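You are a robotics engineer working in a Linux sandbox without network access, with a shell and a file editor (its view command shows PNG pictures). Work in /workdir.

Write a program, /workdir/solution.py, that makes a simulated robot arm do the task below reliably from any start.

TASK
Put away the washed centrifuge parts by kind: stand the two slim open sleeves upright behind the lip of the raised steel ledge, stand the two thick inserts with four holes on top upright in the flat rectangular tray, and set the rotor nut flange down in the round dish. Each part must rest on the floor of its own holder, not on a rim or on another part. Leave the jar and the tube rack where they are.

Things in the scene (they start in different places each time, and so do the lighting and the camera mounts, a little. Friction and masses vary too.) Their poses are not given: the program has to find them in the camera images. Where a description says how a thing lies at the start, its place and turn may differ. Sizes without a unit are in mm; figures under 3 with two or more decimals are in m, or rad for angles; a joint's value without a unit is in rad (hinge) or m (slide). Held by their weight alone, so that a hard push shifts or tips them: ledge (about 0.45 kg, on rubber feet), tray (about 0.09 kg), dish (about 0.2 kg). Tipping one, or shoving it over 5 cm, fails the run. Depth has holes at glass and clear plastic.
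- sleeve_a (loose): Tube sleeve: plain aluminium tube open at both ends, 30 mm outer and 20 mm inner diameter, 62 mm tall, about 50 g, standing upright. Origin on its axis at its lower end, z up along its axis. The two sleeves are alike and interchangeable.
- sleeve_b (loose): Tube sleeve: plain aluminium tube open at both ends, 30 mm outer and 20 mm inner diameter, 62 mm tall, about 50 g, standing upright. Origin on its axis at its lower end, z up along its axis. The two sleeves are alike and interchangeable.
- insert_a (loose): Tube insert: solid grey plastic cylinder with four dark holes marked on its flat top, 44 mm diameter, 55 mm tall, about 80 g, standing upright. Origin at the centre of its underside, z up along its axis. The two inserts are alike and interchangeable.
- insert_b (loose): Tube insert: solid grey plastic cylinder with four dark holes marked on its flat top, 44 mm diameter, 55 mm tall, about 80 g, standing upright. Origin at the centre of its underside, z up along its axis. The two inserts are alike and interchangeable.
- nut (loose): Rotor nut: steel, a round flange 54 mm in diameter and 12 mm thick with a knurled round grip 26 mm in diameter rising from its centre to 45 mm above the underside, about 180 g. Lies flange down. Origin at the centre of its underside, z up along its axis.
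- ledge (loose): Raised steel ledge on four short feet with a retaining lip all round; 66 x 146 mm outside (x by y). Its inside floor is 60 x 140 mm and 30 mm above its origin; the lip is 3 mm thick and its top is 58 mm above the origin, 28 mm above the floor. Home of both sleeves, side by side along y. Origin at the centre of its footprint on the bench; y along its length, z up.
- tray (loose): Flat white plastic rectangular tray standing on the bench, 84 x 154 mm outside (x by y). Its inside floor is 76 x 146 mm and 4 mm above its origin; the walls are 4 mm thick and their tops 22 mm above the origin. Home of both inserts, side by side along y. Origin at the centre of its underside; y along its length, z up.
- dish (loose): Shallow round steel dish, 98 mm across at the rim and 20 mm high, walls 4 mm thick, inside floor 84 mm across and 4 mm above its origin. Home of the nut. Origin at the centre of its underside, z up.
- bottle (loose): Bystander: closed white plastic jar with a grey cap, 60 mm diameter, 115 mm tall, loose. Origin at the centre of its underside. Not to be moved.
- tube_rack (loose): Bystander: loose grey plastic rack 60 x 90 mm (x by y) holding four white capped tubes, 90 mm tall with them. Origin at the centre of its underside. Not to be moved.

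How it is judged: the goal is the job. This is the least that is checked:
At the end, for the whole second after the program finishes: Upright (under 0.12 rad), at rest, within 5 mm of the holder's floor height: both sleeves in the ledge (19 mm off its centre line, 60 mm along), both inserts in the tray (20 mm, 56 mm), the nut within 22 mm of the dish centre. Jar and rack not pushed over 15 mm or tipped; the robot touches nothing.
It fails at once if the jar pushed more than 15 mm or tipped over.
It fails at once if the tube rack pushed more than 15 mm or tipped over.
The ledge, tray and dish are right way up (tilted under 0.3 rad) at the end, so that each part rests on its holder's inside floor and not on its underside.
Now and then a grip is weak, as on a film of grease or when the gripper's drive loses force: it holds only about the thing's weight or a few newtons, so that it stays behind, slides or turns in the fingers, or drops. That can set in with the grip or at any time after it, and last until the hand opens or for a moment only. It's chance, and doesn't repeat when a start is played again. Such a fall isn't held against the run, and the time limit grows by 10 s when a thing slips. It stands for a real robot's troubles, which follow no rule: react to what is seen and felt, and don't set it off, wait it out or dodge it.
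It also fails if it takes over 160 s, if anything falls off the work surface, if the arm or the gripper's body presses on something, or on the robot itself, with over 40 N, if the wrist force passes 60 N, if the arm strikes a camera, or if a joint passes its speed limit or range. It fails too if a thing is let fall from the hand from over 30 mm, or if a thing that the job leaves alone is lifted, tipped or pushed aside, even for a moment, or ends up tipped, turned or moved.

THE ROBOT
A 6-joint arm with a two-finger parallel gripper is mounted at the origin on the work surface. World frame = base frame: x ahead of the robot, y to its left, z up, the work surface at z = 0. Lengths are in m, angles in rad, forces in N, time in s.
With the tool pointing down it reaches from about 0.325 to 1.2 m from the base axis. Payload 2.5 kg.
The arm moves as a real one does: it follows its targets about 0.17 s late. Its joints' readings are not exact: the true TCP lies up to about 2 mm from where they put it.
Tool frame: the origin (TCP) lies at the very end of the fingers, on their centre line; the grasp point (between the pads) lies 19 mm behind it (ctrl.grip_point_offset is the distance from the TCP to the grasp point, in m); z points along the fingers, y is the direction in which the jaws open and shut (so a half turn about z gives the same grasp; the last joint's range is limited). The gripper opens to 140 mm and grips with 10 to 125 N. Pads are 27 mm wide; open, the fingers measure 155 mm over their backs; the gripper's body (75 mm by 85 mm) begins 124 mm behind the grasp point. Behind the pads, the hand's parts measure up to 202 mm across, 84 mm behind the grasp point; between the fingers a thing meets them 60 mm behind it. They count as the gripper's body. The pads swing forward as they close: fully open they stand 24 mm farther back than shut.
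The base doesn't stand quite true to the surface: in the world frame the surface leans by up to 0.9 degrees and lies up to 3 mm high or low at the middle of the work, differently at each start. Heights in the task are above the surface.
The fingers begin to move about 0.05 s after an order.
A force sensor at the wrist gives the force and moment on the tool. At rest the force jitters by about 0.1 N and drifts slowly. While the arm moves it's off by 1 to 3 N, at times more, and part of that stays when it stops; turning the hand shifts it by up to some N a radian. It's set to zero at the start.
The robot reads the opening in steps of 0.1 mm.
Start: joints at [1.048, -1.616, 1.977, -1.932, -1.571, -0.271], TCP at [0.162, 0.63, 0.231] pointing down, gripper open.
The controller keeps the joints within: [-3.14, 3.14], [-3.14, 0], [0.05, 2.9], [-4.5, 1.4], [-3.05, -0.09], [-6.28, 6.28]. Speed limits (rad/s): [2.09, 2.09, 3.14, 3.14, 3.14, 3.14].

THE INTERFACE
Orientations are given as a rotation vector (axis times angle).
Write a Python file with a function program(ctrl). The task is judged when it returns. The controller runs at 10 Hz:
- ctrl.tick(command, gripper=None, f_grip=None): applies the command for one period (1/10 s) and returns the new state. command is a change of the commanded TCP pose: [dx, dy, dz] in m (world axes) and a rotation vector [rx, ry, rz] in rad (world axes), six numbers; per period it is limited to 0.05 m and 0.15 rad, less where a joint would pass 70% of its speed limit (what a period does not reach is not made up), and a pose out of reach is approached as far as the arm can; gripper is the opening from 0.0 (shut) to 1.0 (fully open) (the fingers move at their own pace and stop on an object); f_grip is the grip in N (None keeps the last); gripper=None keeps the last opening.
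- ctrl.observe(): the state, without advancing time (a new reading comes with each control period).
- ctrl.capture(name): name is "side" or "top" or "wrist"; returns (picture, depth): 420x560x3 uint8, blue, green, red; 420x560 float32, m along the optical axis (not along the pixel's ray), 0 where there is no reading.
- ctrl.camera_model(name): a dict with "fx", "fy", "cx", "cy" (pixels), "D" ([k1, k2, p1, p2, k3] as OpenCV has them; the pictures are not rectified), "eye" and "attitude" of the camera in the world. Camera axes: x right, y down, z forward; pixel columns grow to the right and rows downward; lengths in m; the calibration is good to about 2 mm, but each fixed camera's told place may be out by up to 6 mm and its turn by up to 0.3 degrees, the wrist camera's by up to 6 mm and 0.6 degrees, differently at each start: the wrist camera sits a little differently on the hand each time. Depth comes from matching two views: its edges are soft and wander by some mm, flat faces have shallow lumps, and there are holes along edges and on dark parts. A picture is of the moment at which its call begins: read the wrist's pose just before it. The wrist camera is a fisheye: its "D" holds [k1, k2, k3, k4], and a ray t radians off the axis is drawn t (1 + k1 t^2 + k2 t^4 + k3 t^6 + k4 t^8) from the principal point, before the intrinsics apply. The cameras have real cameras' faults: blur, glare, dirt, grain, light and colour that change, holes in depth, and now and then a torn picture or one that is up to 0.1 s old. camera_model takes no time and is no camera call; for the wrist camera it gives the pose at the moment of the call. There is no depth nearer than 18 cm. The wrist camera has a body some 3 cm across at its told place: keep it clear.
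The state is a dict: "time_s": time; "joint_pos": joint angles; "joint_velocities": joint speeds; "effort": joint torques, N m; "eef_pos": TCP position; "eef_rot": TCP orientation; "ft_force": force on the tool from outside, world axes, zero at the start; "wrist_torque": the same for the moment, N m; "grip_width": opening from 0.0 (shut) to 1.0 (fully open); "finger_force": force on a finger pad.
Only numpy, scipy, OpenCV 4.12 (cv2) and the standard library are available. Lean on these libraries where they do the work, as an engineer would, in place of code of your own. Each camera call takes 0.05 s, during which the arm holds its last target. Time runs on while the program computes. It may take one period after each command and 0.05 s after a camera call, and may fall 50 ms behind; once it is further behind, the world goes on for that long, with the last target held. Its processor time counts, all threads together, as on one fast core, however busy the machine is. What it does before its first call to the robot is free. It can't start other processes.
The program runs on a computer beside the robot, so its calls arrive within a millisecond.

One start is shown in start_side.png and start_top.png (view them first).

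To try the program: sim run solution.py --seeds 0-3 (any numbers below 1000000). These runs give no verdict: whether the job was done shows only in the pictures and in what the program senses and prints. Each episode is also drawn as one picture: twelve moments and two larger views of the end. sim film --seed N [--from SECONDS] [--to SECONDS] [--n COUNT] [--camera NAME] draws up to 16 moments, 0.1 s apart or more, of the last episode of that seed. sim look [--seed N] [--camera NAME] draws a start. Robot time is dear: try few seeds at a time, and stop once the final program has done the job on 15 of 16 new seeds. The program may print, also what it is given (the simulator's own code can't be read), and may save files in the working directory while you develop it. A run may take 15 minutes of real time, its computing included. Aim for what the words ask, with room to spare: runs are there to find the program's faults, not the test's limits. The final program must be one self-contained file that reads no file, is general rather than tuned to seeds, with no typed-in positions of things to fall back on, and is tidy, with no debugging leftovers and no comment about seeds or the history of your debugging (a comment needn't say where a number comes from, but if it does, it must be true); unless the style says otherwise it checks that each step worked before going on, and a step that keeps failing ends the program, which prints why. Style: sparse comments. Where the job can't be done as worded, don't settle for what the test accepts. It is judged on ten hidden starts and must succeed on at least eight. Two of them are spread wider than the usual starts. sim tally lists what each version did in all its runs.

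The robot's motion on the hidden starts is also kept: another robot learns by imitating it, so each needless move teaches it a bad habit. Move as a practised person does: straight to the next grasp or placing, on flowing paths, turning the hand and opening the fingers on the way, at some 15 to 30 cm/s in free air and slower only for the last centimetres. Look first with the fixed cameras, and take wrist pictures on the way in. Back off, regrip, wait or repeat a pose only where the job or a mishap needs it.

View /workdir/start_side.png

View /workdir/start_top.png

```bash
cd /workdir; ls -la; sim --help; sim run --help; nproc; python3 -c "import cv2,scipy,numpy;print(cv2.__version__,scipy.__version__,numpy.__version__)"; python3 -c "import matplotlib"
```

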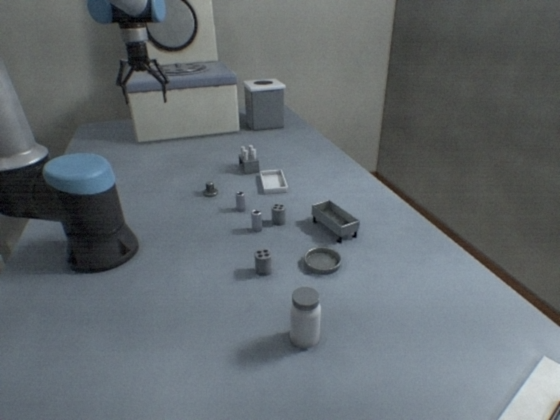

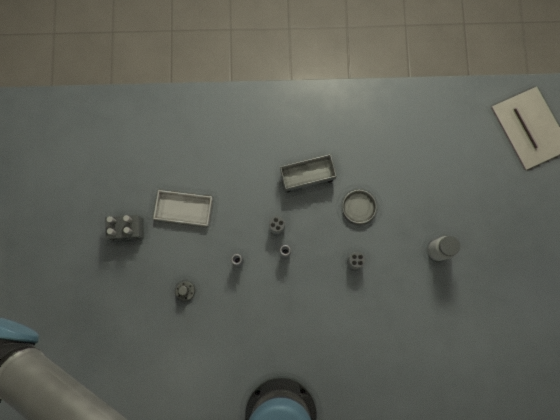

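```text
total 516
drwxr-xr-x  3 agent agent   4096 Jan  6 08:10 .
drwxr-xr-x 23 root  root    4096 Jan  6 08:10 ..
drwxr-xr-x  2 agent agent   4096 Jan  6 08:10 pics
-rw-r--r--  1 agent agent 261705 Jan  1  1970 start_side.png
-rw-r--r--  1 agent agent 253644 Jan  1  1970 start_top.png
usage: sim [-h] {run,look,film,tally} ...

positional arguments:
  {run,look,film,tally}

options:
  -h, --help            show this help message and exit
usage: sim run [-h] [--seeds SEEDS] [--film] program

positional arguments:
  program

options:
  -h, --help     show this help message and exit
  --seeds SEEDS
  --film
4
4.12.0 1.16.1 2.3.5
Traceback (most recent call last):
  File "<string>", line 1, in <module>
    import matplotlib
ModuleNotFoundError: No module named 'matplotlib'
```

```bash
cd /workdir; sim look --help; sim film --help; sim tally; mkdir -p data; cat > dump.py <<'E'
import numpy as np, pickle, time, os
def program(ctrl):
    out={'s':ctrl.observe(),'off':ctrl.grip_point_offset}
    for n in ['top','side','wrist']:
        out[n]=[(ctrl.camera_model(n),)+tuple(ctrl.capture(n)) for i in range(3)]
    print(out['s'],out['off'],[a for a in dir(ctrl) if a[0]!='_'])
    for n in ['top','side','wrist']: print(n,out[n][0][0])
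    k=len(os.listdir('/workdir/data'))
    pickle.dump(out,open('/workdir/data/s%d_%d.pkl'%(k,int(out['top'][0][1].sum()%100000)),'wb'))
E
time sim run dump.py --seeds 0-1; ls data pics
```

```text
usage: sim look [-h] [--seed SEED] [--camera CAMERA]

options:
  -h, --help       show this help message and exit
  --seed SEED
  --camera CAMERA
usage: sim film [-h] [--seed SEED] [--from START] [--to STOP] [--n N]
                [--camera CAMERA]

options:
  -h, --help       show this help message and exit
  --seed SEED
  --from START
  --to STOP
  --n N
  --camera CAMERA
no runs yet
seed 0: ran (1.75 s)
  peaks (forces smoothed over 0.04 s; joint_speed as a share of its limit): {'wrist_N': 0.03, 'joint_speed': 0.0}
  printed:
    {'time_s': 0.0, 'joint_pos': array([ 1.04799411, -1.61630308,  1.97741121, -1.93189782, -1.57079976,
           -0.27101525]), 'joint_velocities': array([ 0.00140488, -0.00067119, -0.00269537, -0.00160198, -0.00227819,
           -0.00019472]), 'effort': array([ 5.05756173e-02, -4.09158392e+01, -4.45689886e+01, -4.25190122e+00,
           -1.11029518e-02,  1.85499080e-03]), 'eef_pos': array([0.16195399, 0.6295077 , 0.23120795]), 'eef_rot': array([ 2.48278305e+00,  1.92493038e+00, -7.61292018e-06]), 'ft_force': array([0., 0., 0.]), 'wrist_torque': array([-4.03193352e-05, -5.67305928e-04,  3.43169256e-04]), 'finger_force': 0.0, 'grip_width': 0.9996285714285713} 0.0188 ['IKError', 'camera_model', 'capture', 'grip_point_offset', 'observe', 'tick']
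    top {'fx': 532.4666666666667, 'fy': 532.4666666666667, 'cx': 284.98333333333335, 'cy': 223.5, 'D': array([-0.0007,  0.    ,  0.    ,  0.    ,  0.    ]), 'eye': array([ 0.28275908, -0.03208575,  1.47222544]), 'attitude': array([-2.13036442,  2.14721304, -0.15661977])}
    side {'fx': 384.58, 'fy': 384.58, 'cx': 279.5, 'cy': 209.5, 'D': array([-0.05,  0.06,  0.  ,  0.  ,  0.  ]), 'eye': array([ 0.2247534 , -0.9737791 ,  0.60081789]), 'attitude': array([-2.07114229,  0.29380916, -0.17797532])}
    wrist {'fx': 232.00187499999998, 'fy': 232.29062500000003, 'cx': 276.4025, 'cy': 208.84375, 'D': array([-1.84e-02, -1.22e-03, -1.33e-03,  4.00e-05]), 'eye': array([0.19250199, 0.70372004, 0.45511923]), 'attitude': array([ 2.88094807, -0.36498065, -0.04313531])}
seed 1: ran (1.75 s)
  peaks (forces smoothed over 0.04 s; joint_speed as a share of its limit): {'wrist_N': 0.03, 'joint_speed': 0.0}
  printed:
    {'time_s': 0.0, 'joint_pos': array([ 1.04800111, -1.61629648,  1.97740123, -1.93190485, -1.5707979 ,
           -0.27099632]), 'joint_velocities': array([-0.00018802,  0.00051062, -0.00180304, -0.00053238,  0.00462276,
            0.00203109]), 'effort': array([-6.65158796e-01, -3.97993709e+01, -4.48108693e+01, -4.28395769e+00,
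           -1.99819805e-02,  4.47582775e-03]), 'eef_pos': array([0.16195323, 0.62951651, 0.23121119]), 'eef_rot': array([2.48279901e+00, 1.92491905e+00, 6.41740739e-06]), 'ft_force': array([0., 0., 0.]), 'wrist_torque': array([0.0065754 , 0.00438335, 0.00247768]), 'finger_force': 0.0, 'grip_width': 0.9996285714285713} 0.0188 ['IKError', 'camera_model', 'capture', 'grip_point_offset', 'observe', 'tick']
    top {'fx': 532.4666666666667, 'fy': 532.4666666666667, 'cx': 284.98333333333335, 'cy': 223.5, 'D': array([-0.0007,  0.    ,  0.    ,  0.    ,  0.    ]), 'eye': array([ 0.2834097 , -0.00799459,  1.49330322]), 'attitude': array([-2.1219114 ,  2.16538179, -0.15586237])}
    side {'fx': 384.58, 'fy': 384.58, 'cx': 279.5, 'cy': 209.5, 'D': array([-0.05,  0.06,  0.  ,  0.  ,  0.  ]), 'eye': array([ 0.23189972, -0.95388907,  0.62447644]), 'attitude': array([-2.08874141,  0.33984567, -0.1426842 ])}
    wrist {'fx': 232.00187499999998, 'fy': 232.29062500000003, 'cx': 276.4025, 'cy': 208.84375, 'D': array([-1.84e-02, -1.22e-03, -1.33e-03,  4.00e-05]), 'eye': array([0.19250206, 0.70372006, 0.4551213 ]), 'attitude': array([ 2.88094833, -0.36498038, -0.04313523])}
2 run
data:
s0_31109.pkl
s1_96400.pkl

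pics:

real	0m12.340s
user	0m0.044s
sys	0m0.012s
```

```bash
cd /workdir; sed -i '/print(/d' dump.py; sim run dump.py --seeds 2-11 | grep -v peaks; ls data; cat > v.py <<'E'
import pickle,glob,cv2,numpy as np
from scipy.spatial.transform import Rotation as R
fs=sorted(glob.glob('data/s*.pkl'),key=lambda f:int(f.split('/')[1][1:].split('_')[0]))
D=[pickle.load(open(f,'rb')) for f in fs]
def mont(ims,n):
    while len(ims)%n: ims.append(ims[0]*0)
    return np.vstack([np.hstack(ims[i:i+n]) for i in range(0,len(ims),n)])
if __name__=='__main__':
    cv2.imwrite('a.png',mont([d['top'][0][1] for d in D],3))
    d=D[0]
    ims=[]
    for n in ['top','side','wrist']:
        z=d[n][0][2]; lo,hi=np.percentile(z[z>0],[5,70])
        c=cv2.applyColorMap(np.clip((z-lo)/(hi-lo)*255,0,255).astype('u1'),cv2.COLORMAP_TURBO); c[z==0]=0
        ims+=[d[n][0][1],c]
    cv2.imwrite('b.png',mont(ims,2))
E
python3 v.py
```

View /workdir/a.png

View /workdir/b.png

```text
seed 2: ran (1.75 s)
seed 3: ran (1.75 s)
seed 4: ran (1.75 s)
seed 5: ran (1.75 s)
seed 6: ran (1.75 s)
seed 7: ran (1.75 s)
seed 8: ran (1.75 s)
seed 9: ran (1.75 s)
seed 10: ran (1.75 s)
seed 11: ran (1.75 s)
10 run
s0_31109.pkl
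s10_20851.pkl
s11_58998.pkl
s1_96400.pkl
s2_20165.pkl
s3_27276.pkl
s4_11741.pkl
s5_86641.pkl
s6_598.pkl
s7_30028.pkl
s8_25160.pkl
s9_82366.pkl
```

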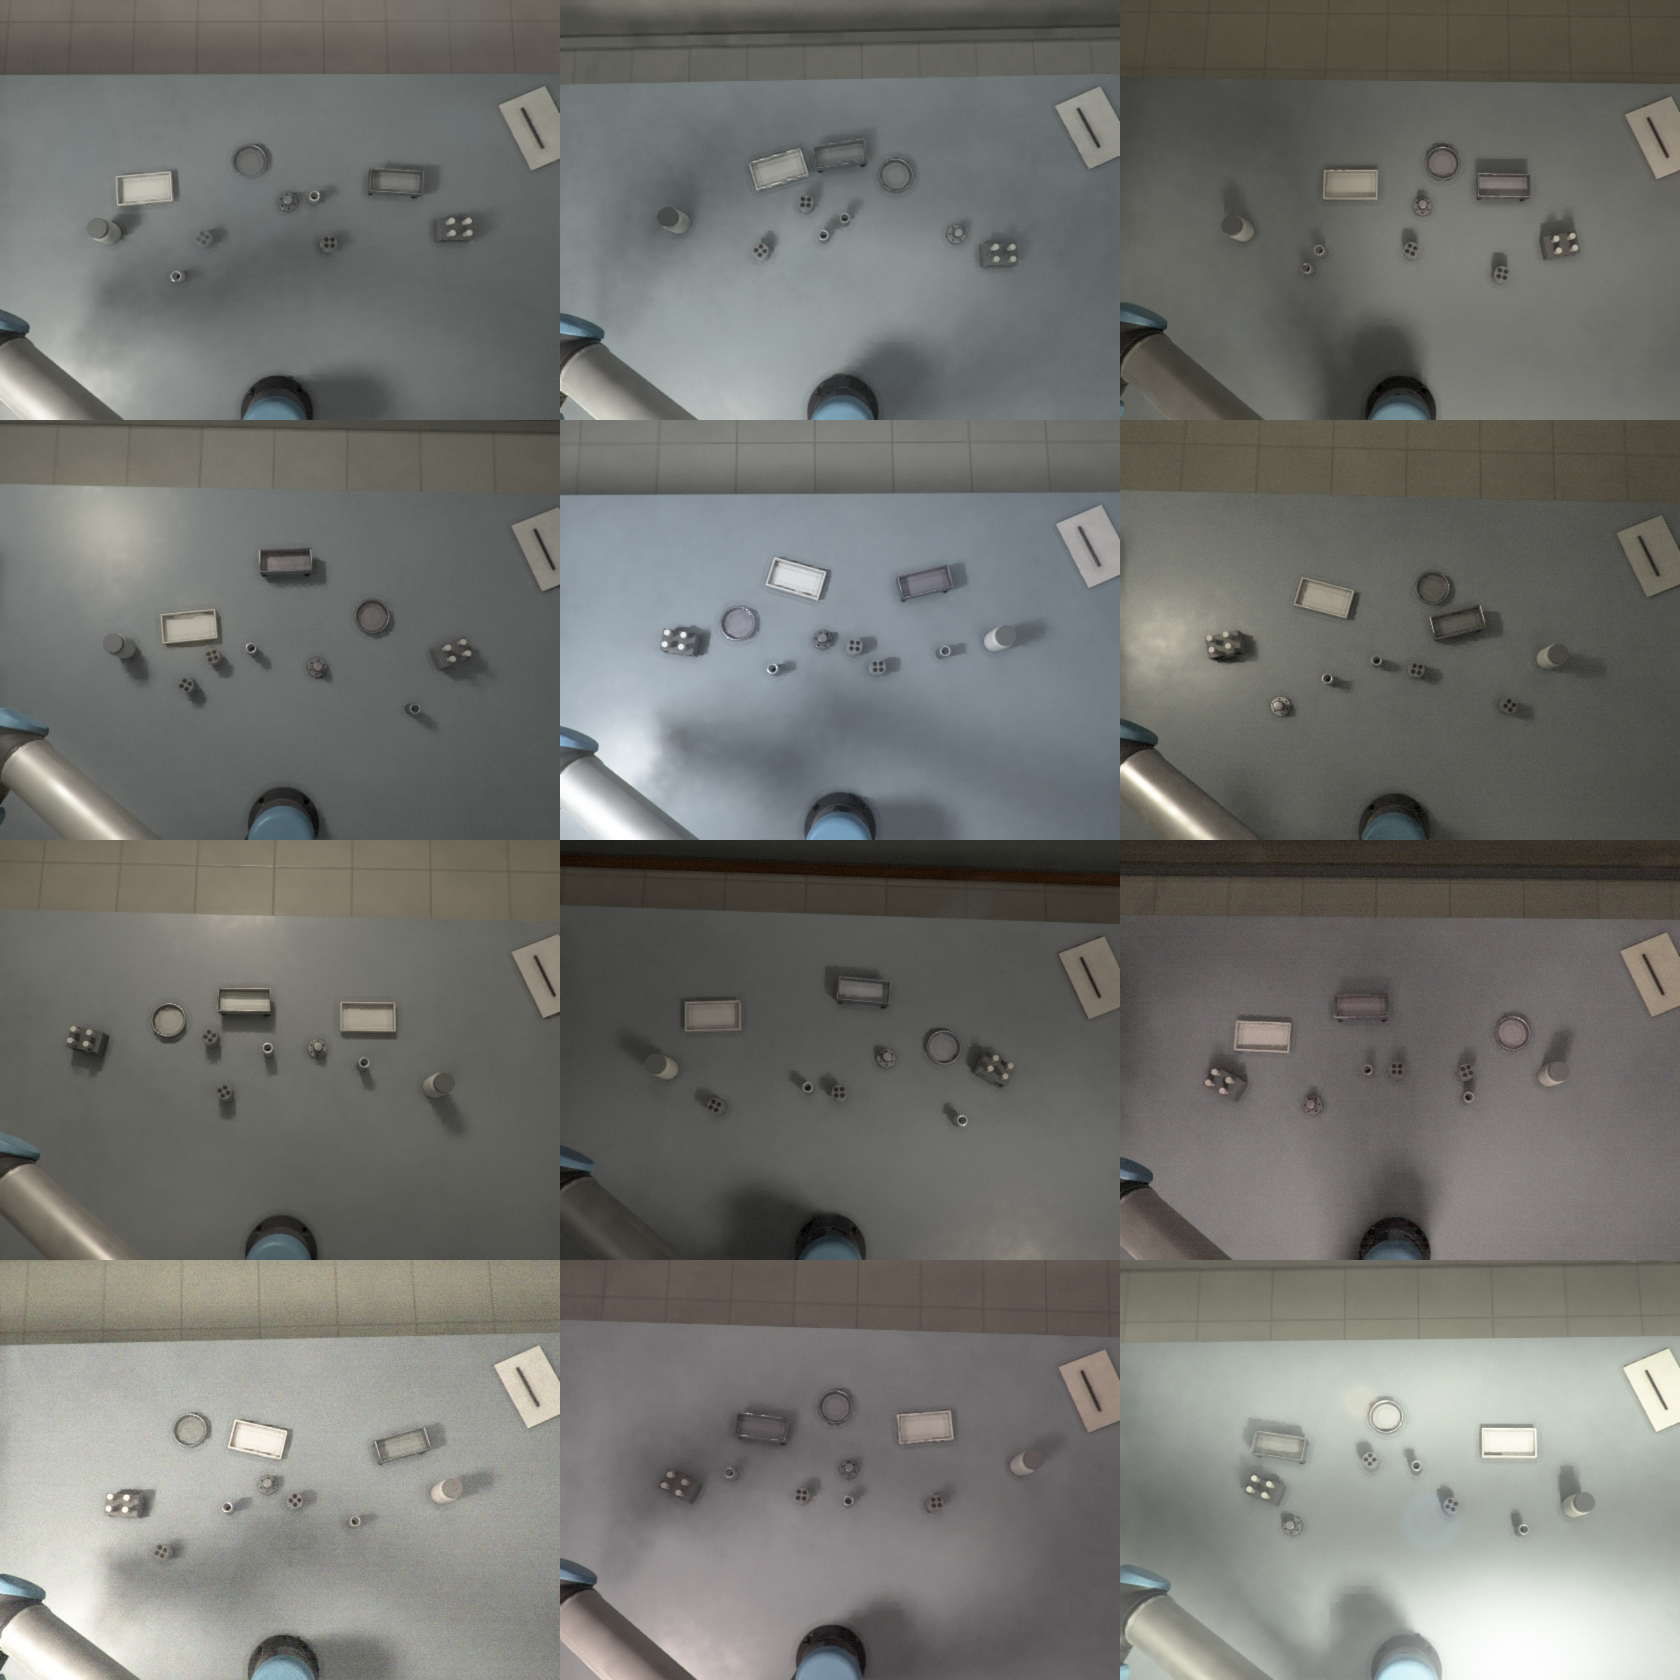

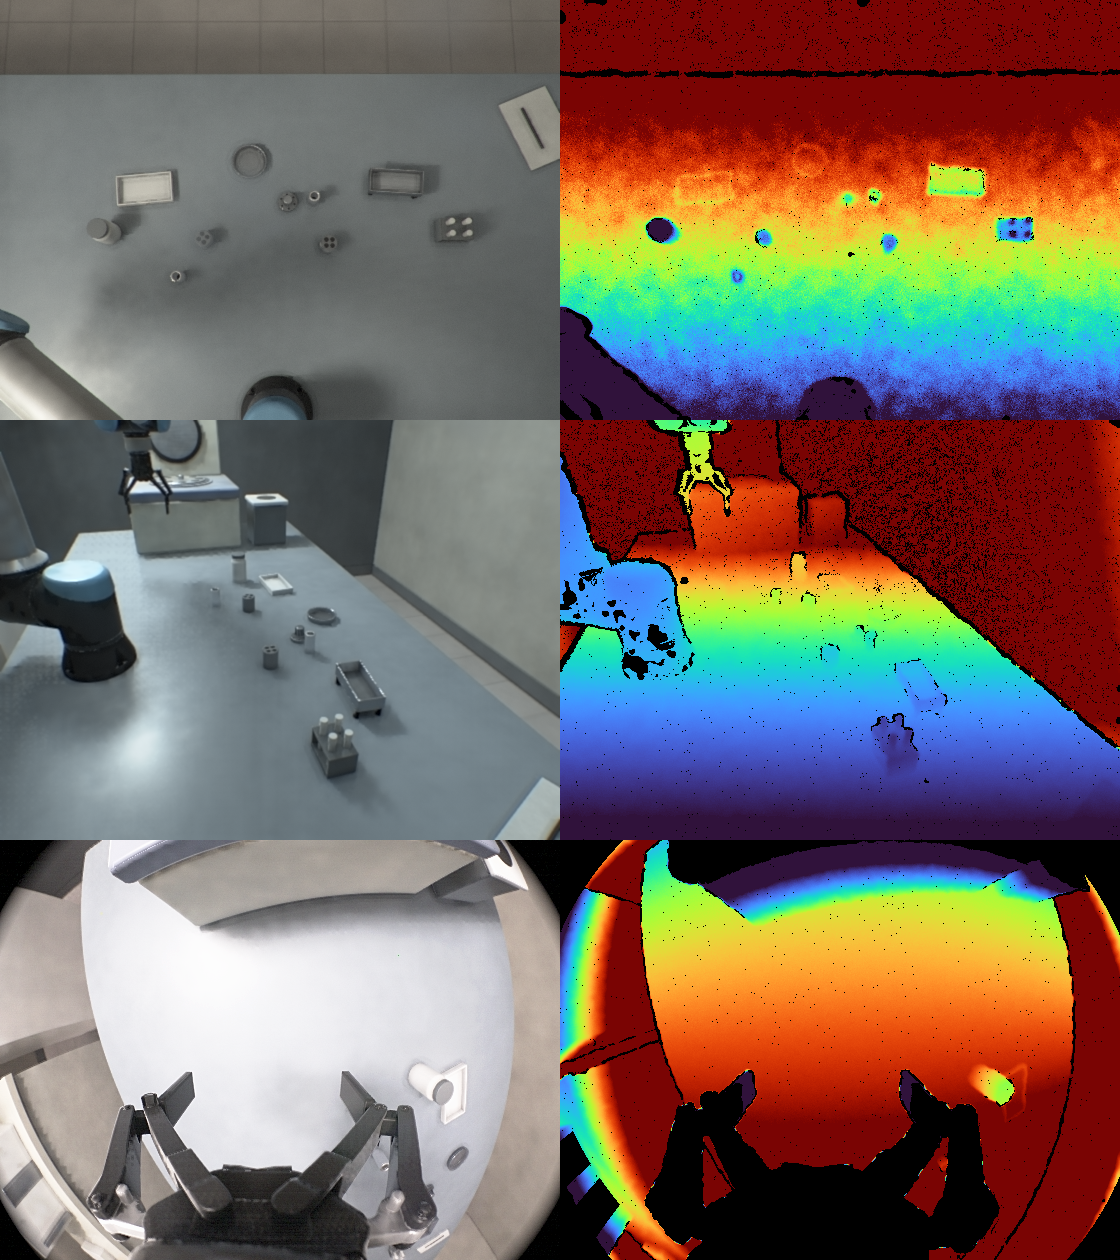

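```bash
cd /workdir; cat > v2.py <<'E'
from v import *
def rays(m,fish):
    K=np.array([[m['fx'],0,m['cx']],[0,m['fy'],m['cy']],[0,0,1]])
    u,v=np.meshgrid(np.arange(560.),np.arange(420.)); p=np.stack([u,v],-1).reshape(-1,1,2)
    q=cv2.fisheye.undistortPoints(p,K,m['D']) if fish else cv2.undistortPoints(p,K,m['D'])
    return np.dstack([q.reshape(420,560,2),np.ones((420,560))])
def cloud(m,z,fish=False):
    return (rays(m,fish)*z[...,None])@R.from_rotvec(m['attitude']).as_matrix().T+m['eye']
def plane(P):
    k=np.abs(P[:,2])<.04
    for t in (.015,.01,.007,.007):
        c=np.linalg.lstsq(np.c_[P[k,:2],np.ones(k.sum())],P[k,2],rcond=None)[0]
        r=P[:,2]-P[:,:2]@c[:2]-c[2]; k=np.abs(r)<t
    return c,r[k].std()
if __name__=='__main__':
  ims=[]
  for d in D:
    for n in ['top','side','wrist']:
        zs=np.array([x[2] for x in d[n]]); z=zs.sum(0)/np.maximum((zs>0).sum(0),1)
        P=cloud(d[n][0][0],z,n=='wrist'); k=(z>0)&(P[...,0]>.2)&(P[...,0]<.9)&(abs(P[...,1])<.7)
        c,s=plane(P[k]); ok=(zs>0).all(0)&k
        print(n,np.round(c*1e3,1),round(c@[.55,0,1]*1e3,1),round(s*1e3,1),'temporal',round(np.median(abs(zs[0]-zs[1])[ok])*1e3,2),end=' | ')
        if n=='top':
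            h=P[...,2]-P[...,:2]@c[:2]-c[2]
            col=cv2.applyColorMap(np.clip((h+.01)/.08*255,0,255).astype('u1'),cv2.COLORMAP_TURBO); col[z==0]=0
            if len(ims)<8: ims+=[cv2.resize(a[120:320,60:500],None,fx=2,fy=2,interpolation=cv2.INTER_NEAREST) for a in (d[n][0][1],col)]
    m=d['wrist'][0][0];s=d['s'];Rt=R.from_rotvec(s['eef_rot'])
    print(Rt.inv().apply(m['eye']-s['eef_pos']).round(4),(Rt.inv()*R.from_rotvec(m['attitude'])).as_matrix().round(3)[:,2])
  cv2.imwrite('a.png',mont(ims,2))
E
python3 v2.py
```

View /workdir/a.png

```text
top [-1.1  9.8  1.3] 0.7 2.8 temporal 3.61 | side [-5.1 10.8  3.9] 1.1 1.8 temporal 2.13 | wrist [-9.1  6.5  7.7] 2.7 1.0 temporal 0.9 | [ 0.0795  0.0111 -0.2239] [-0.237  0.     0.972]
top [-14.2   3.8   5.5] -2.3 2.8 temporal 3.68 | side [-14.3  -1.7   4.2] -3.7 1.8 temporal 2.1 | wrist [-15.4  -4.7  11.3] 2.8 1.0 temporal 0.91 | [ 0.0795  0.0111 -0.2239] [-0.237  0.     0.972]
top [-10.9  -3.3  -1.7] -7.6 2.9 temporal 3.75 | side [-11.1   0.2   9.1] 3.0 1.8 temporal 2.13 | wrist [-11.8  -7.3   5.8] -0.7 1.0 temporal 0.92 | [ 0.0795  0.0111 -0.2239] [-0.237  0.     0.972]
top [13.9  0.8 -2.8] 4.8 2.8 temporal 3.67 | side [ 15.4  -0.9 -14.4] -6.0 1.7 temporal 2.05 | wrist [ 9.3  0.4 -2.5] 2.6 1.0 temporal 0.91 | [ 0.0795  0.0111 -0.2239] [-0.237  0.     0.972]
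top [-0.6 12.8 -9.8] -10.2 2.9 temporal 3.7 | side [ 0.5 15.4  4.7] 5.0 1.7 temporal 2.05 | wrist [ 0.5 10.8 -4.6] -4.4 1.0 temporal 0.93 | [ 0.0795  0.0111 -0.2239] [-0.237  0.     0.972]
top [ 6.2 11.2 -0.9] 2.5 2.9 temporal 3.68 | side [ 8.1 12.1 -1.1] 3.3 1.8 temporal 2.05 | wrist [ 6.8  7.3 -1.4] 2.4 1.0 temporal 0.92 | [ 0.0795  0.0111 -0.2239] [-0.237  0.     0.972]
top [10.6 11.9 -6.3] -0.5 2.8 temporal 3.67 | side [ 6.7 12.5  0.5] 4.2 1.8 temporal 2.12 | wrist [7.6 3.6 6. ] 10.2 1.0 temporal 0.92 | [ 0.0795  0.0111 -0.2239] [-0.237  0.     0.972]
top [-6.3 -1.4  5.2] 1.8 2.8 temporal 3.65 | side [-7.1 -3.8  1.5] -2.5 1.8 temporal 2.17 | wrist [-0.8 -6.1  5.1] 4.6 1.0 temporal 0.92 | [ 0.0795  0.0111 -0.2239] [-0.237  0.     0.972]
top [-11.1  -1.9  14.6] 8.5 2.8 temporal 3.61 | side [-7.2  2.   9.4] 5.4 1.8 temporal 2.13 | wrist [-14.8  -1.5  14.8] 6.6 1.1 temporal 0.91 | [ 0.0795  0.0111 -0.2239] [-0.237  0.     0.972]
top [-9.3 -5.7 -0.6] -5.7 2.8 temporal 3.7 | side [-12.7  -1.1   2.9] -4.1 1.8 temporal 2.1 | wrist [-7.1 -1.9  3.9] 0.1 1.0 temporal 0.9 | [ 0.0795  0.0111 -0.2239] [-0.237  0.     0.972]
top [-12.2   9.    3.1] -3.6 2.9 temporal 3.74 | side [-12.2   9.6  11.2] 4.5 1.9 temporal 2.08 | wrist [-15.4   4.8   5.5] -3.0 1.0 temporal 0.94 | [ 0.0795  0.0111 -0.2239] [-0.237  0.     0.972]
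top [ 2.5 -5.9 -3.1] -1.8 2.9 temporal 3.74 | side [ 5.5 -3.8  0.3] 3.3 1.9 temporal 2.17 | wrist [ 13.3 -11.   -5.8] 1.5 0.9 temporal 0.93 | [ 0.0795  0.0111 -0.2239] [-0.237  0.     0.972]
```

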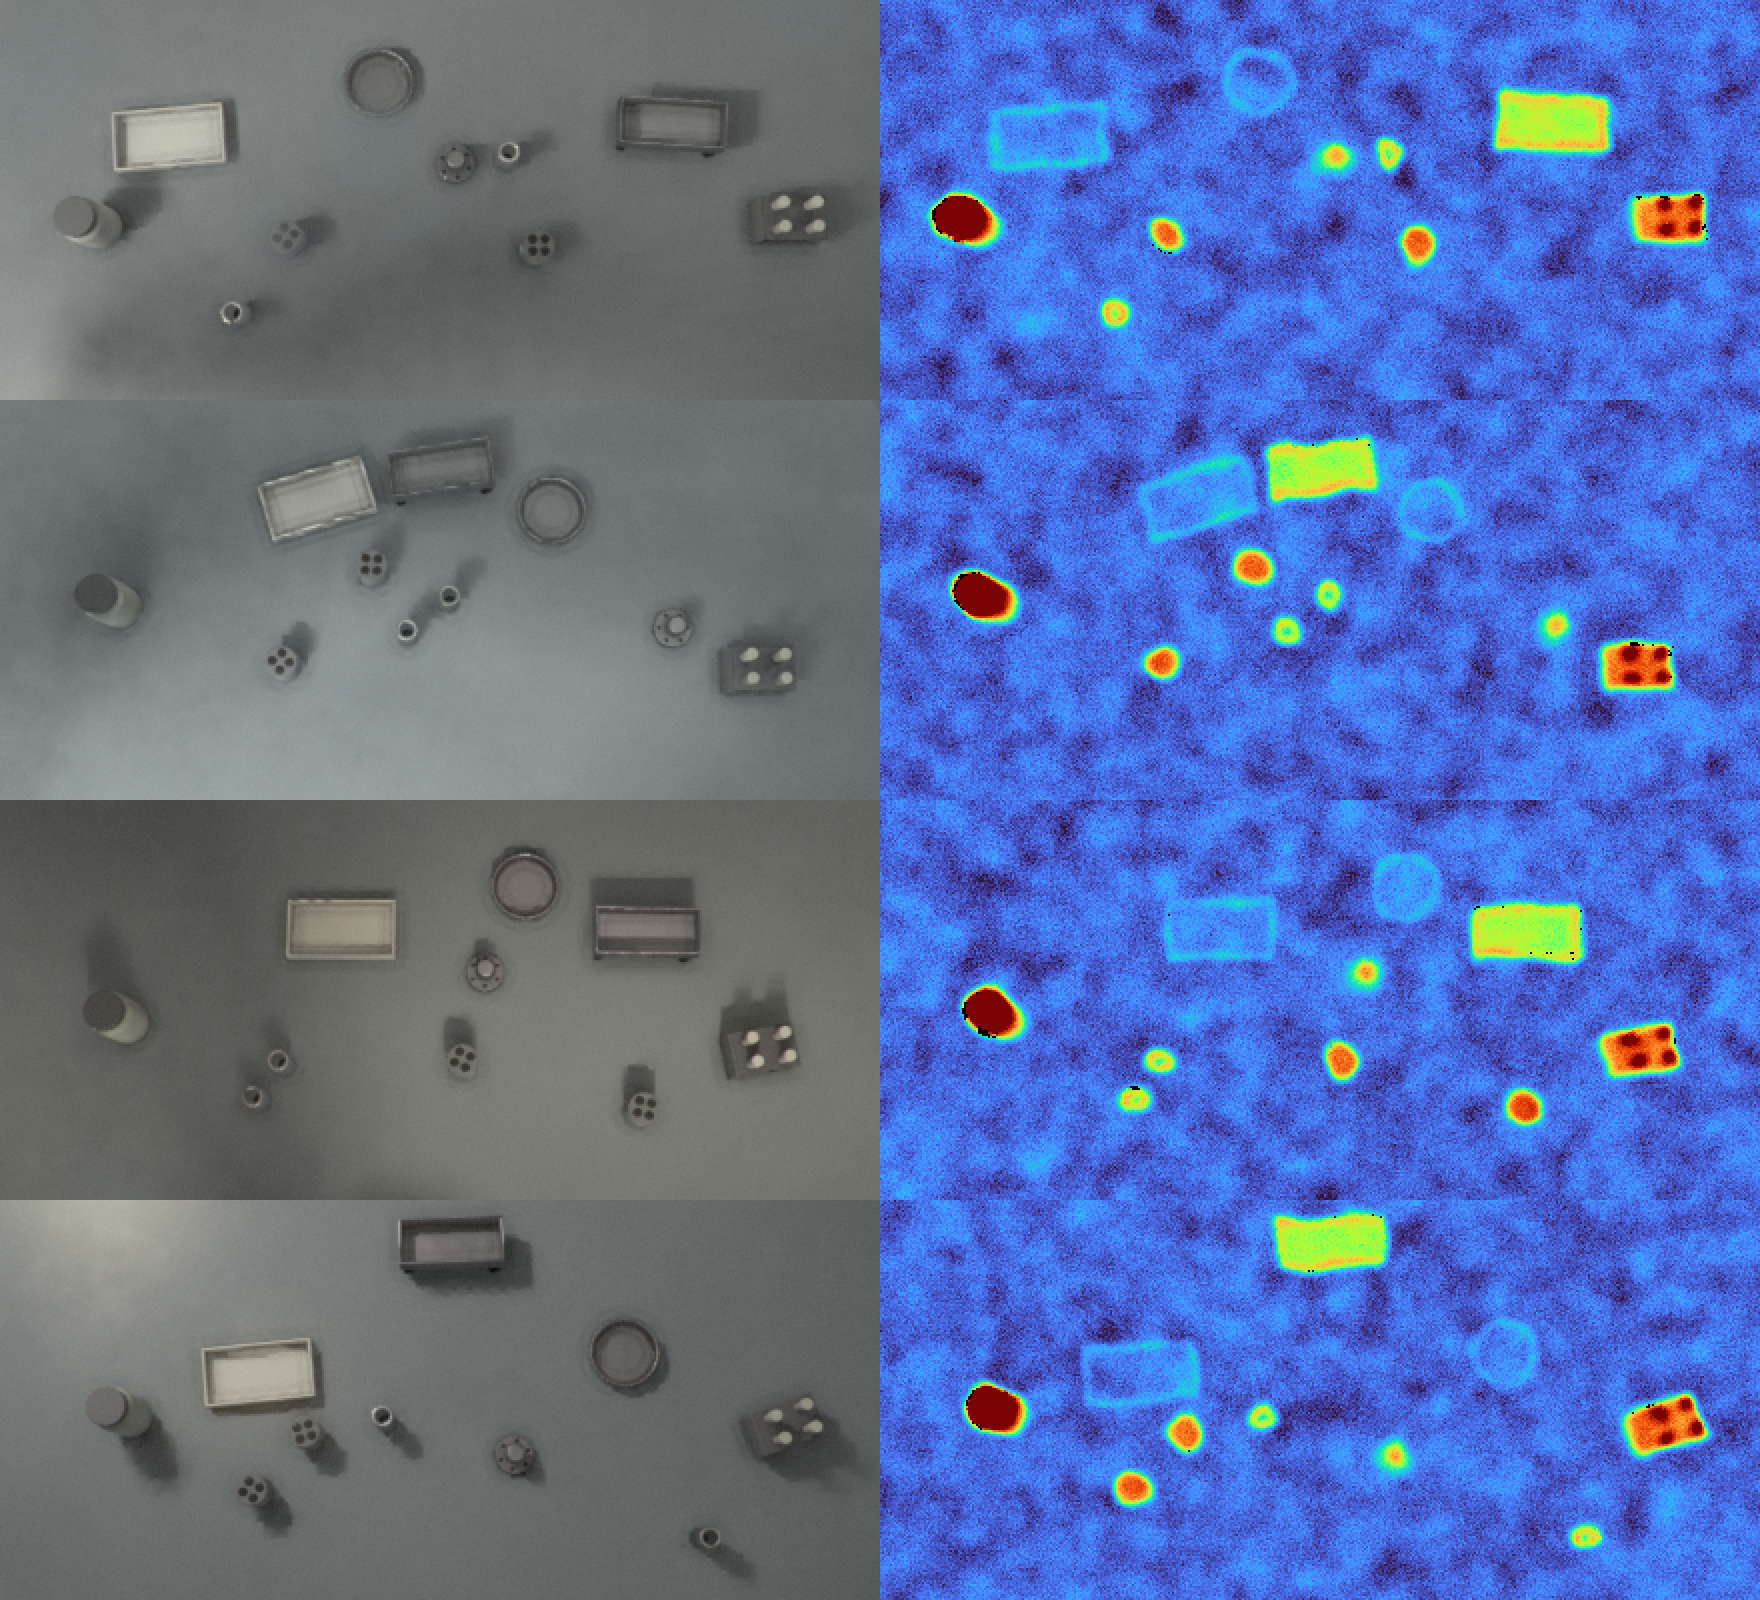

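```bash
cd /workdir; cat > top.py <<'E'
import numpy as np, cv2
from scipy.spatial.transform import Rotation as R
from v2 import rays,cloud,plane
CELL=.0025
GX,GY=np.meshgrid(np.arange(.2,1.0,CELL),np.arange(-.72,.72,CELL),indexing='ij')
def outline(kind,x,y):
    s=SH[kind]
    if len(s)==1: return np.hypot(x,y)-s[0]
    return np.maximum(abs(x)-s[0],abs(y)-s[1])
SH=dict(sleeve=(.015,),insert=(.022,),nut=(.027,),ledge=(.033,.073),tray=(.042,.077),dish=(.049,),jar=(.03,),rack=(.03,.045))
# kind: top, floor, wall
PR=dict(sleeve=(.062,.025,.005),insert=(.055,.055,1),nut=(.012,.045,.014),ledge=(.058,.03,.003),tray=(.022,.004,.004),dish=(.02,.004,.005),jar=(.115,.115,1),rack=(.06,.06,1))
def templ(kind,yaw,margin=.012):
    n=int((np.hypot(*SH[kind]) if len(SH[kind])>1 else SH[kind][0])/CELL+margin/CELL+1)
    g=(np.arange((2*n+1)*3)-3*n-1)*CELL/3; X,Y=np.meshgrid(g,g,indexing='ij')
    c,s=np.cos(yaw),np.sin(yaw); d=outline(kind,c*X+s*Y,-s*X+c*Y)
    top,fl,w=PR[kind]
    T=np.where(d>0,0,np.where(d>-w,top,fl)).astype('f4')
    T=cv2.resize(T,(2*n+1,)*2,interpolation=cv2.INTER_AREA)
    return cv2.GaussianBlur(T,(0,0),.0035/CELL),(d[1::3,1::3]<margin).astype('f4')
def detect(shots,verbose=False):
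    m=shots[0][0]; zs=np.array([x[2] for x in shots]); z=zs.sum(0)/np.maximum((zs>0).sum(0),1)
    P=cloud(m,z); k=(z>0)&(P[...,0]>.2)&(P[...,0]<.9)&(abs(P[...,1])<.7)
    c,_=plane(P[k][::7]); h=(P[...,2]-P[...,:2]@c[:2]-c[2]).astype('f4')
    h[z==0]=0
    h=np.where(z==0,cv2.blur(h,(5,5))/np.maximum(cv2.blur((z>0).astype('f4'),(5,5)),.01),h)
    bad=cv2.dilate(((h>.15)|(h<-.03)).astype('u1'),np.ones((9,9)))>0
    h[bad]=0
    Rc=R.from_rotvec(m['attitude']).as_matrix()
    def pix(p):
        q=(p-m['eye'])@Rc
        return (q[...,:2]/q[...,2:]*[m['fx'],m['fy']]+[m['cx'],m['cy']]).astype('f4')
    out=[]
    for kind in ['jar','ledge','rack','insert','insert','nut','sleeve','sleeve','tray','dish']:
        top=max(PR[kind][:2])
        H=cv2.remap(h,pix(np.dstack([GX,GY,GX*c[0]+GY*c[1]+c[2]+top*.8])),None,cv2.INTER_LINEAR)
        best=None
        for yaw in (np.radians(np.arange(-90,90,6)) if len(SH[kind])>1 else [0]):
            T,M=templ(kind,yaw); n=len(T)//2
            if kind in('tray','dish'):
                T0=(T-T[M>0].mean())*M; S=cv2.matchTemplate(H,T0,cv2.TM_CCORR)/(T0*T0).sum()
            else:
                S=1-cv2.matchTemplate(H,T,cv2.TM_SQDIFF,mask=M)/(T*T).sum()
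            i=np.unravel_index(S.argmax(),S.shape)
            if best is None or S[i]>best[0]:
                s=S[i]; S[max(i[0]-12,0):i[0]+12,max(i[1]-12,0):i[1]+12]=-9
                best=(s,GX[i[0]+n,0],GY[0,i[1]+n],yaw,S.max())
        s,x,y,yaw,s2=best; out.append((kind,x,y,yaw,s,s2))
        co,si=np.cos(yaw),np.sin(yaw); dx,dy=P[...,0]-x,P[...,1]-y
        h[outline(kind,co*dx+si*dy,-si*dx+co*dy)<.009]=0
    return out,c,pix
if __name__=='__main__':
    from v import D,mont
    import time
    ims=[]
    for d in D:
        t=time.process_time(); out,c,pix=detect(d['top']); print(round(time.process_time()-t,2),' '.join('%s %.2f/%.2f'%(o[0],o[4],o[5]) for o in out))
        im=cv2.resize(d['top'][0][1],None,fx=2,fy=2,interpolation=cv2.INTER_CUBIC)
        for kind,x,y,yaw,*_ in out:
            s=SH[kind]; a=np.linspace(0,6.29,30)
            p=np.c_[np.cos(a),np.sin(a)]*s[0] if len(s)==1 else np.array([[1,1],[1,-1],[-1,-1],[-1,1]])*s
            p=p@np.array([[np.cos(yaw),np.sin(yaw)],[-np.sin(yaw),np.cos(yaw)]])+[x,y]
            u=pix(np.c_[p,p@c[:2]+c[2]+PR[kind][0]])*2+.5
            cv2.polylines(im,[np.round(u).astype('i4')],True,(0,255,0)); cv2.putText(im,kind[:3],tuple(u[0].astype(int)),0,.4,(0,0,255))
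        ims.append(im[250:630,100:1000])
    cv2.imwrite('a.png',mont(ims,2))
E
python3 top.py
```

View /workdir/a.png

```text
1.79 jar 0.92/0.71 ledge 0.81/0.59 rack 0.96/0.64 insert 0.95/0.93 insert 0.93/0.83 nut 0.89/0.84 sleeve 0.85/0.84 sleeve 0.84/0.53 tray 0.91/0.59 dish 0.91/0.70
1.7 jar 0.90/0.73 ledge 0.90/0.73 rack 0.97/0.58 insert 0.98/0.90 insert 0.90/0.76 nut 0.95/0.84 sleeve 0.90/0.89 sleeve 0.89/0.54 tray 0.91/0.76 dish 0.89/0.62
1.8 jar 0.93/0.74 ledge 0.85/0.68 rack 0.95/0.67 insert 0.95/0.95 insert 0.95/0.81 nut 0.91/0.82 sleeve 0.87/0.81 sleeve 0.81/0.47 tray 0.83/0.65 dish 0.95/0.72
1.67 jar 0.92/0.73 ledge 0.90/0.69 rack 0.94/0.67 insert 0.96/0.95 insert 0.95/0.77 nut 0.94/0.84 sleeve 0.94/0.88 sleeve 0.88/0.50 tray 0.83/0.50 dish 0.66/0.62
1.78 jar 0.89/0.72 ledge 0.92/0.67 rack 0.92/0.65 insert 0.94/0.87 insert 0.87/0.78 nut 0.95/0.86 sleeve 0.87/0.77 sleeve 0.77/0.53 tray 0.83/0.58 dish 0.85/0.59
1.7 jar 0.91/0.71 ledge 0.90/0.71 rack 0.93/0.54 insert 0.98/0.96 insert 0.96/0.75 nut 0.96/0.89 sleeve 0.92/0.85 sleeve 0.85/0.52 tray 0.89/0.53 dish 0.73/0.62
1.71 jar 0.90/0.71 ledge 0.91/0.71 rack 0.91/0.73 insert 0.97/0.96 insert 0.96/0.83 nut 0.93/0.81 sleeve 0.81/0.80 sleeve 0.80/0.50 tray 0.84/0.64 dish 0.76/0.75
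1.76 jar 0.85/0.71 ledge 0.90/0.68 rack 0.93/0.50 insert 0.96/0.95 insert 0.95/0.80 nut 0.92/0.86 sleeve 0.88/0.86 sleeve 0.86/0.40 tray 0.81/0.40 dish 0.63/0.49
1.69 jar 0.92/0.73 ledge 0.83/0.72 rack 0.94/0.62 insert 0.95/0.94 insert 0.94/0.71 nut 0.95/0.83 sleeve 0.90/0.90 sleeve 0.90/0.52 tray 0.86/0.43 dish 0.81/0.74
1.72 jar 0.90/0.71 ledge 0.91/0.73 rack 0.95/0.60 insert 0.97/0.94 insert 0.94/0.71 nut 0.96/0.85 sleeve 0.97/0.91 sleeve 0.91/0.41 tray 0.84/0.56 dish 0.69/0.53
1.76 jar 0.88/0.75 ledge 0.93/0.74 rack 0.95/0.60 insert 0.96/0.92 insert 0.92/0.76 nut 0.96/0.89 sleeve 0.91/0.90 sleeve 0.90/0.55 tray 0.80/0.42 dish 0.70/0.58
1.68 jar 0.89/0.73 ledge 0.87/0.72 rack 0.96/0.60 insert 0.97/0.97 insert 0.97/0.81 nut 0.92/0.89 sleeve 0.92/0.77 sleeve 0.77/0.49 tray 0.76/0.52 dish 0.90/0.64
```

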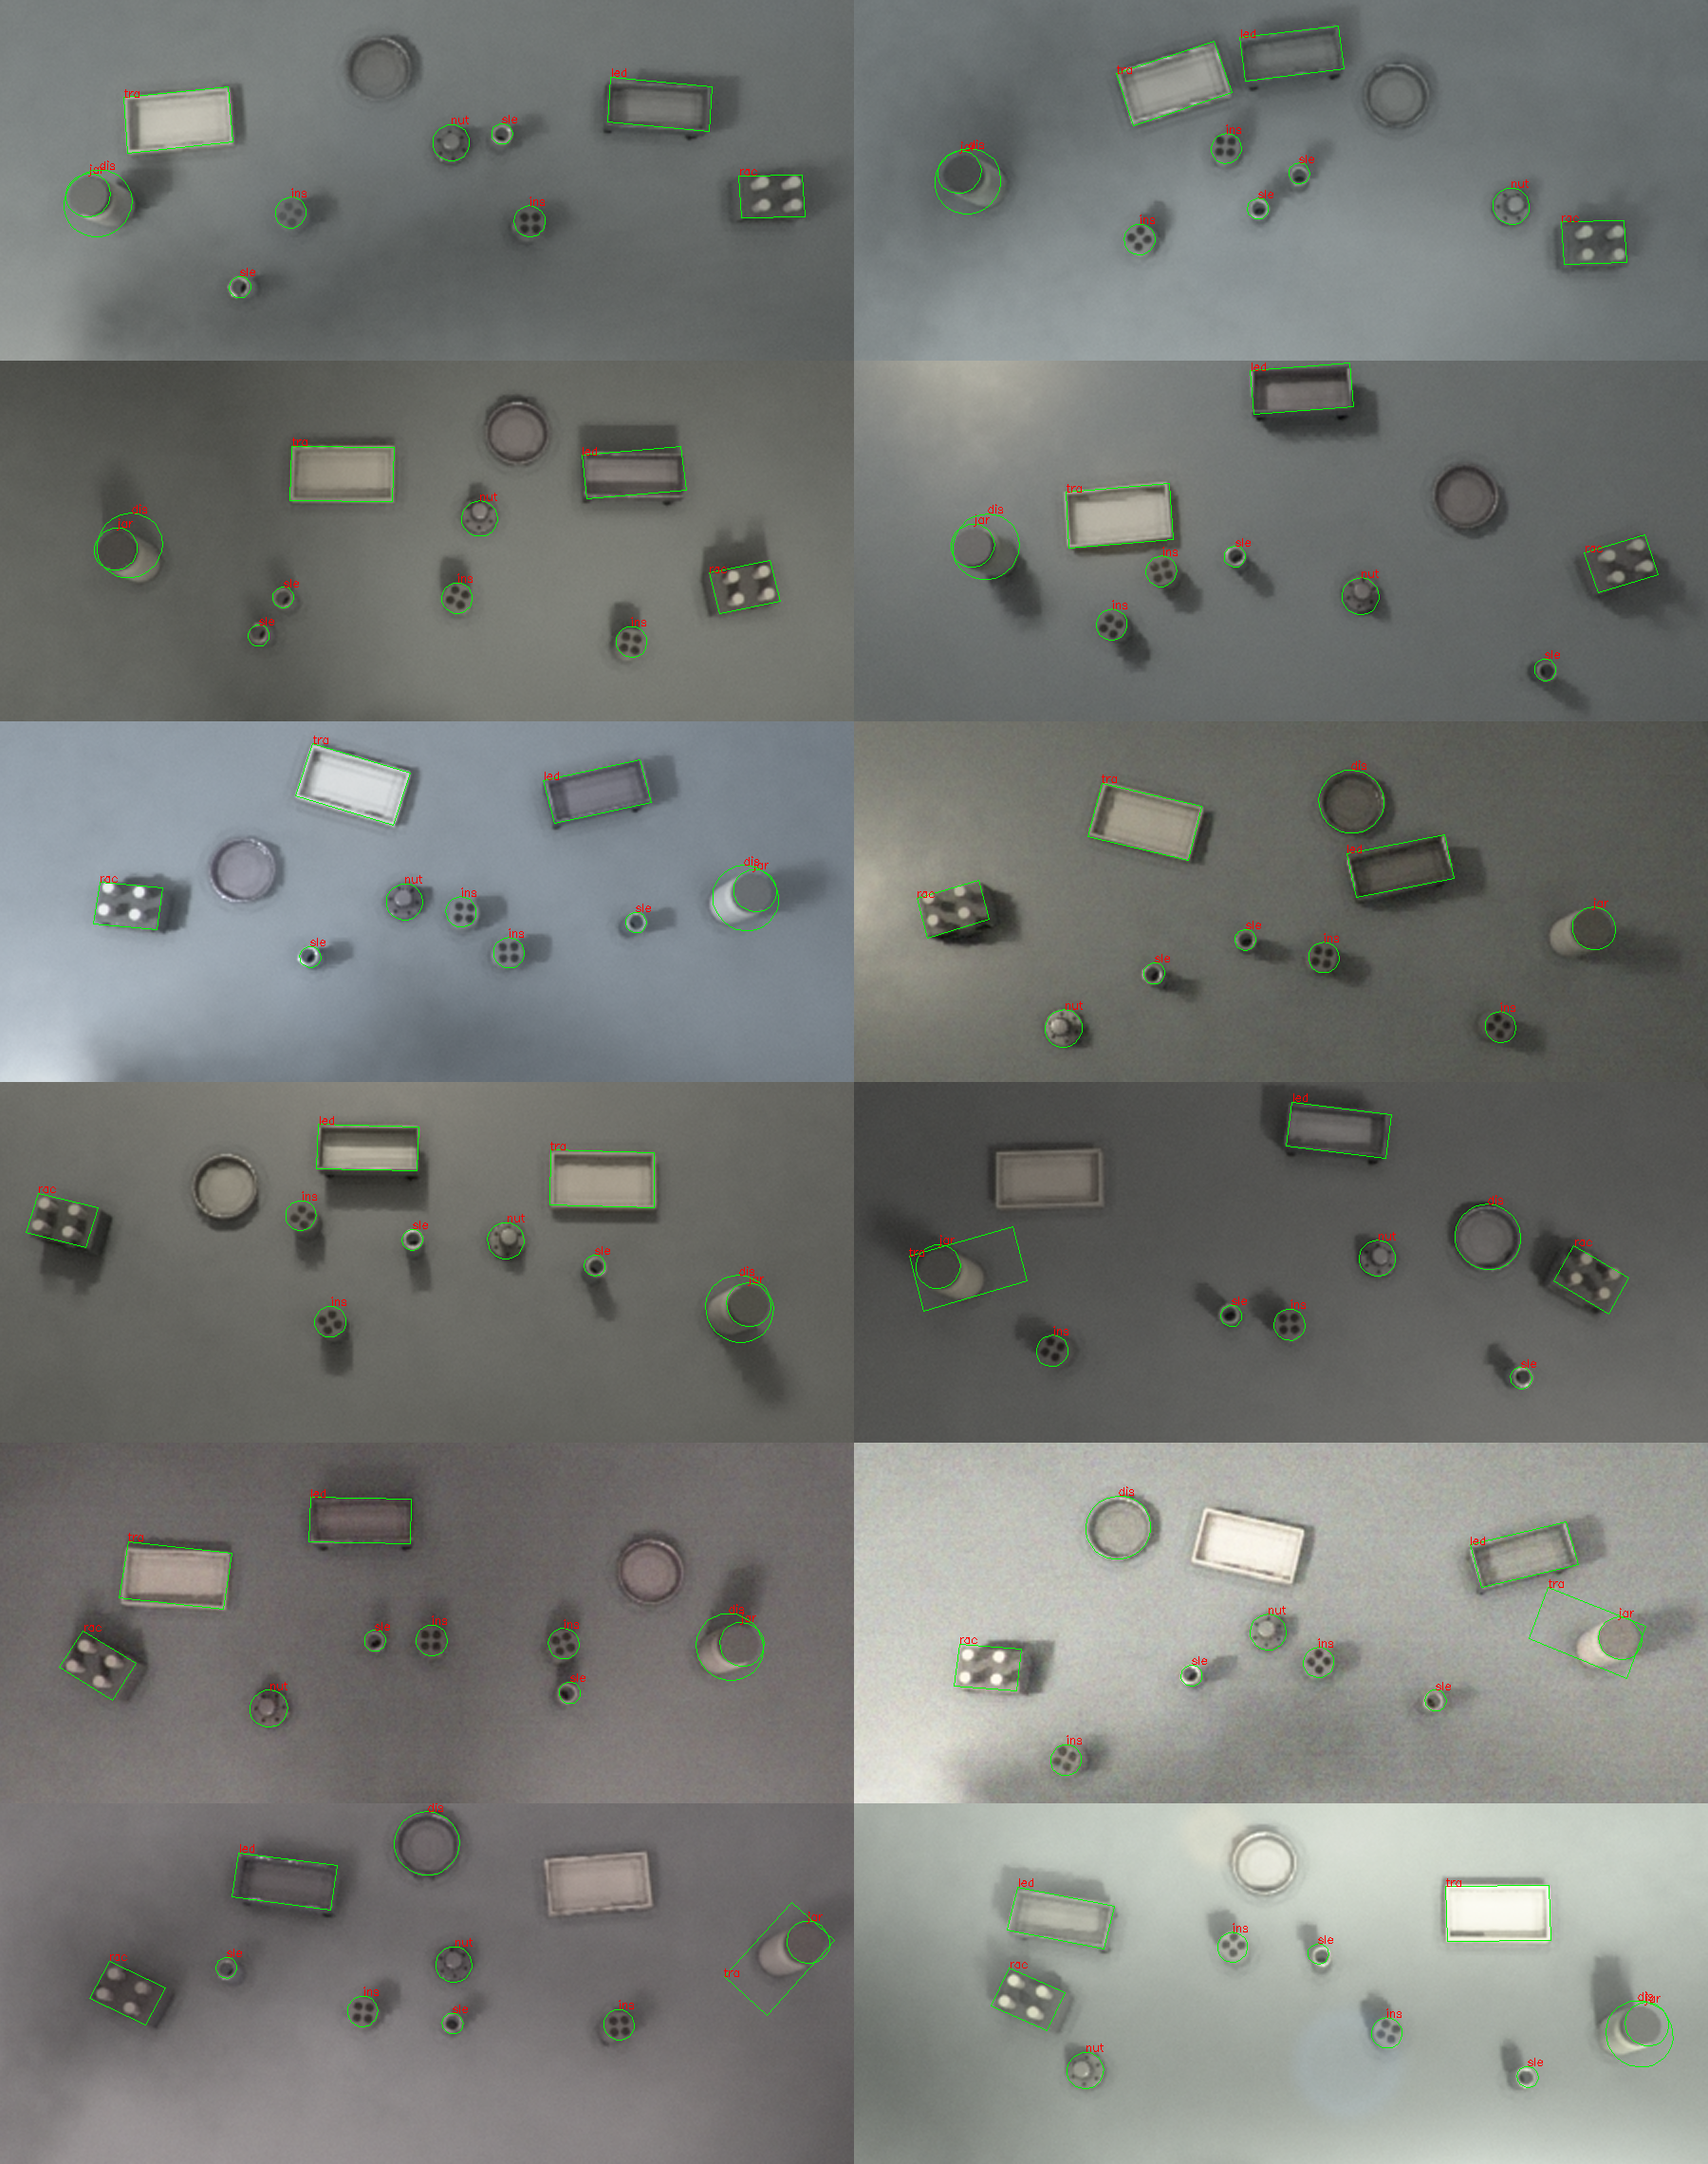

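```bash
cd /workdir; python3 - <<'E'
s=open('top.py').read()
s=s.replace("        h[outline(kind,co*dx+si*dy,-si*dx+co*dy)<.009]=0","        h[cv2.dilate((outline(kind,co*dx+si*dy,-si*dx+co*dy)<.006).astype('u1'),np.ones((5,5)))>0]=0")
open('top.py','w').write(s)
E
python3 top.py | awk '{print $(NF-3),$(NF-2),$(NF-1),$NF}'
python3 - <<'E'
v2=open('v2.py').read().split("if __name__")[0].replace('from v import *','')
top=open('top.py').read().split("if __name__")[0].replace('from v2 import rays,cloud,plane',v2)
open('ex1.py','w').write(top+'''
import pickle
def program(ctrl):
    shots=[(ctrl.camera_model('top'),)+tuple(ctrl.capture('top')) for i in range(3)]
    out,c,_=detect(shots); print([(o[0],round(o[1],3),round(o[2],3)) for o in out])
    s=ctrl.observe(); q=np.r_[s['eef_pos'],np.arctan2(*R.from_rotvec(s['eef_rot']).as_matrix()[1::-1,0])]
    log=[];pics=[]
    def snap(tag,cam='wrist'):
        s=ctrl.observe(); m=ctrl.camera_model(cam); pics.append((tag,s,m)+tuple(ctrl.capture(cam)))
    def go(t,T,g=None,f=None,hold=3,every=0,stop=None):
        q0=q.copy(); n=int(T*10)
        for i in range(1,n+hold+1):
            u=min(i/n,1); u=u*u*(3-2*u) if stop is None else u
            d=q0+(np.array(t)-q0)*u-q; q[:]+=d
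            s=ctrl.tick([*d[:3],0,0,d[3]],g,f); log.append((q.copy(),s))
            if every and i%every==0: snap('mov')
            if stop and s['ft_force'][2]>stop: break
    snap('start')
    o={k[0]:k for k in out}
    x,y=o['insert'][1:3]
    go([x,y,.2,0],2.5,every=5);snap('ins')
    go([x,y,.12,0],.8,.5,hold=6);snap('ins');snap('side','side')
    go([x,y,.12,1.57],1.8);snap('ins');snap('side','side')
    go([x,y,.12,-1.57],3.3,hold=4);snap('ins')
    x,y=o['sleeve'][1:3]
    go([x,y,.13,0],2,.4,every=5);snap('sle')
    go([x,y,.025,0],1.2);snap('sle')
    go([x,y,.025,0],.5,0,30,hold=5);snap('held')
    go([x,y,.15,0],1);snap('held')
    for k in ['dish','tray','ledge']:
        x,y,yaw=o[k][1:4]
        go([x,y,.15,0],2,every=7);snap(k)
    go([x,y,.07,0],1);snap(k)
    go([x,y,.04,0],2,stop=5,hold=0);go(q.copy(),.5);snap(k)
    go(q.copy(),.3,.35)
    go([x,y,.16,0],1);snap(k)
    x,y=o['nut'][1:3]
    go([x,y,.13,0],2,0);snap('nut');snap('side','side')
    pickle.dump((out,c,log,pics),open('/workdir/ex1.pkl','wb'))
''')
E
sim run ex1.py --seeds 0; ls pics
```

```text
tray 0.91/0.49 dish 0.70/0.24
tray 0.91/0.53 dish 0.62/0.27
tray 0.83/0.47 dish 0.72/0.34
tray 0.83/0.45 dish 0.62/0.19
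tray 0.83/0.41 dish 0.59/0.21
tray 0.89/0.53 dish 0.73/0.24
tray 0.84/0.45 dish 0.75/0.29
tray 0.78/0.41 dish 0.63/0.35
tray 0.86/0.36 dish 0.74/0.20
tray 0.73/0.33 dish 0.69/0.20
tray 0.79/0.44 dish 0.70/0.24
tray 0.76/0.34 dish 0.64/0.21
seed 0: ran (34.83 s, 0.93 s of it while the program computed)
  peaks (forces smoothed over 0.04 s; joint_speed as a share of its limit): {'wrist_N': 41.33, 'joint_speed': 0.49}
  printed:
    [('jar', np.float64(0.485), np.float64(0.462)), ('ledge', np.float64(0.618), np.float64(-0.33)), ('rack', np.float64(0.485), np.float64(-0.483)), ('insert', np.float64(0.453), np.float64(-0.14)), ('insert', np.float64(0.468), np.float64(0.197)), ('nut', np.float64(0.575), np.float64(-0.03)), ('sleeve', np.float64(0.363), np.float64(0.265)), ('sleeve', np.float64(0.578), np.float64(-0.103)), ('tray', np.float64(0.61), np.float64(0.37)), ('dish', np.float64(0.688), np.float64(0.077))]
seed 0 drawn, picture: /workdir/pics/film_13_0.png
1 run
film_13_0.png
```

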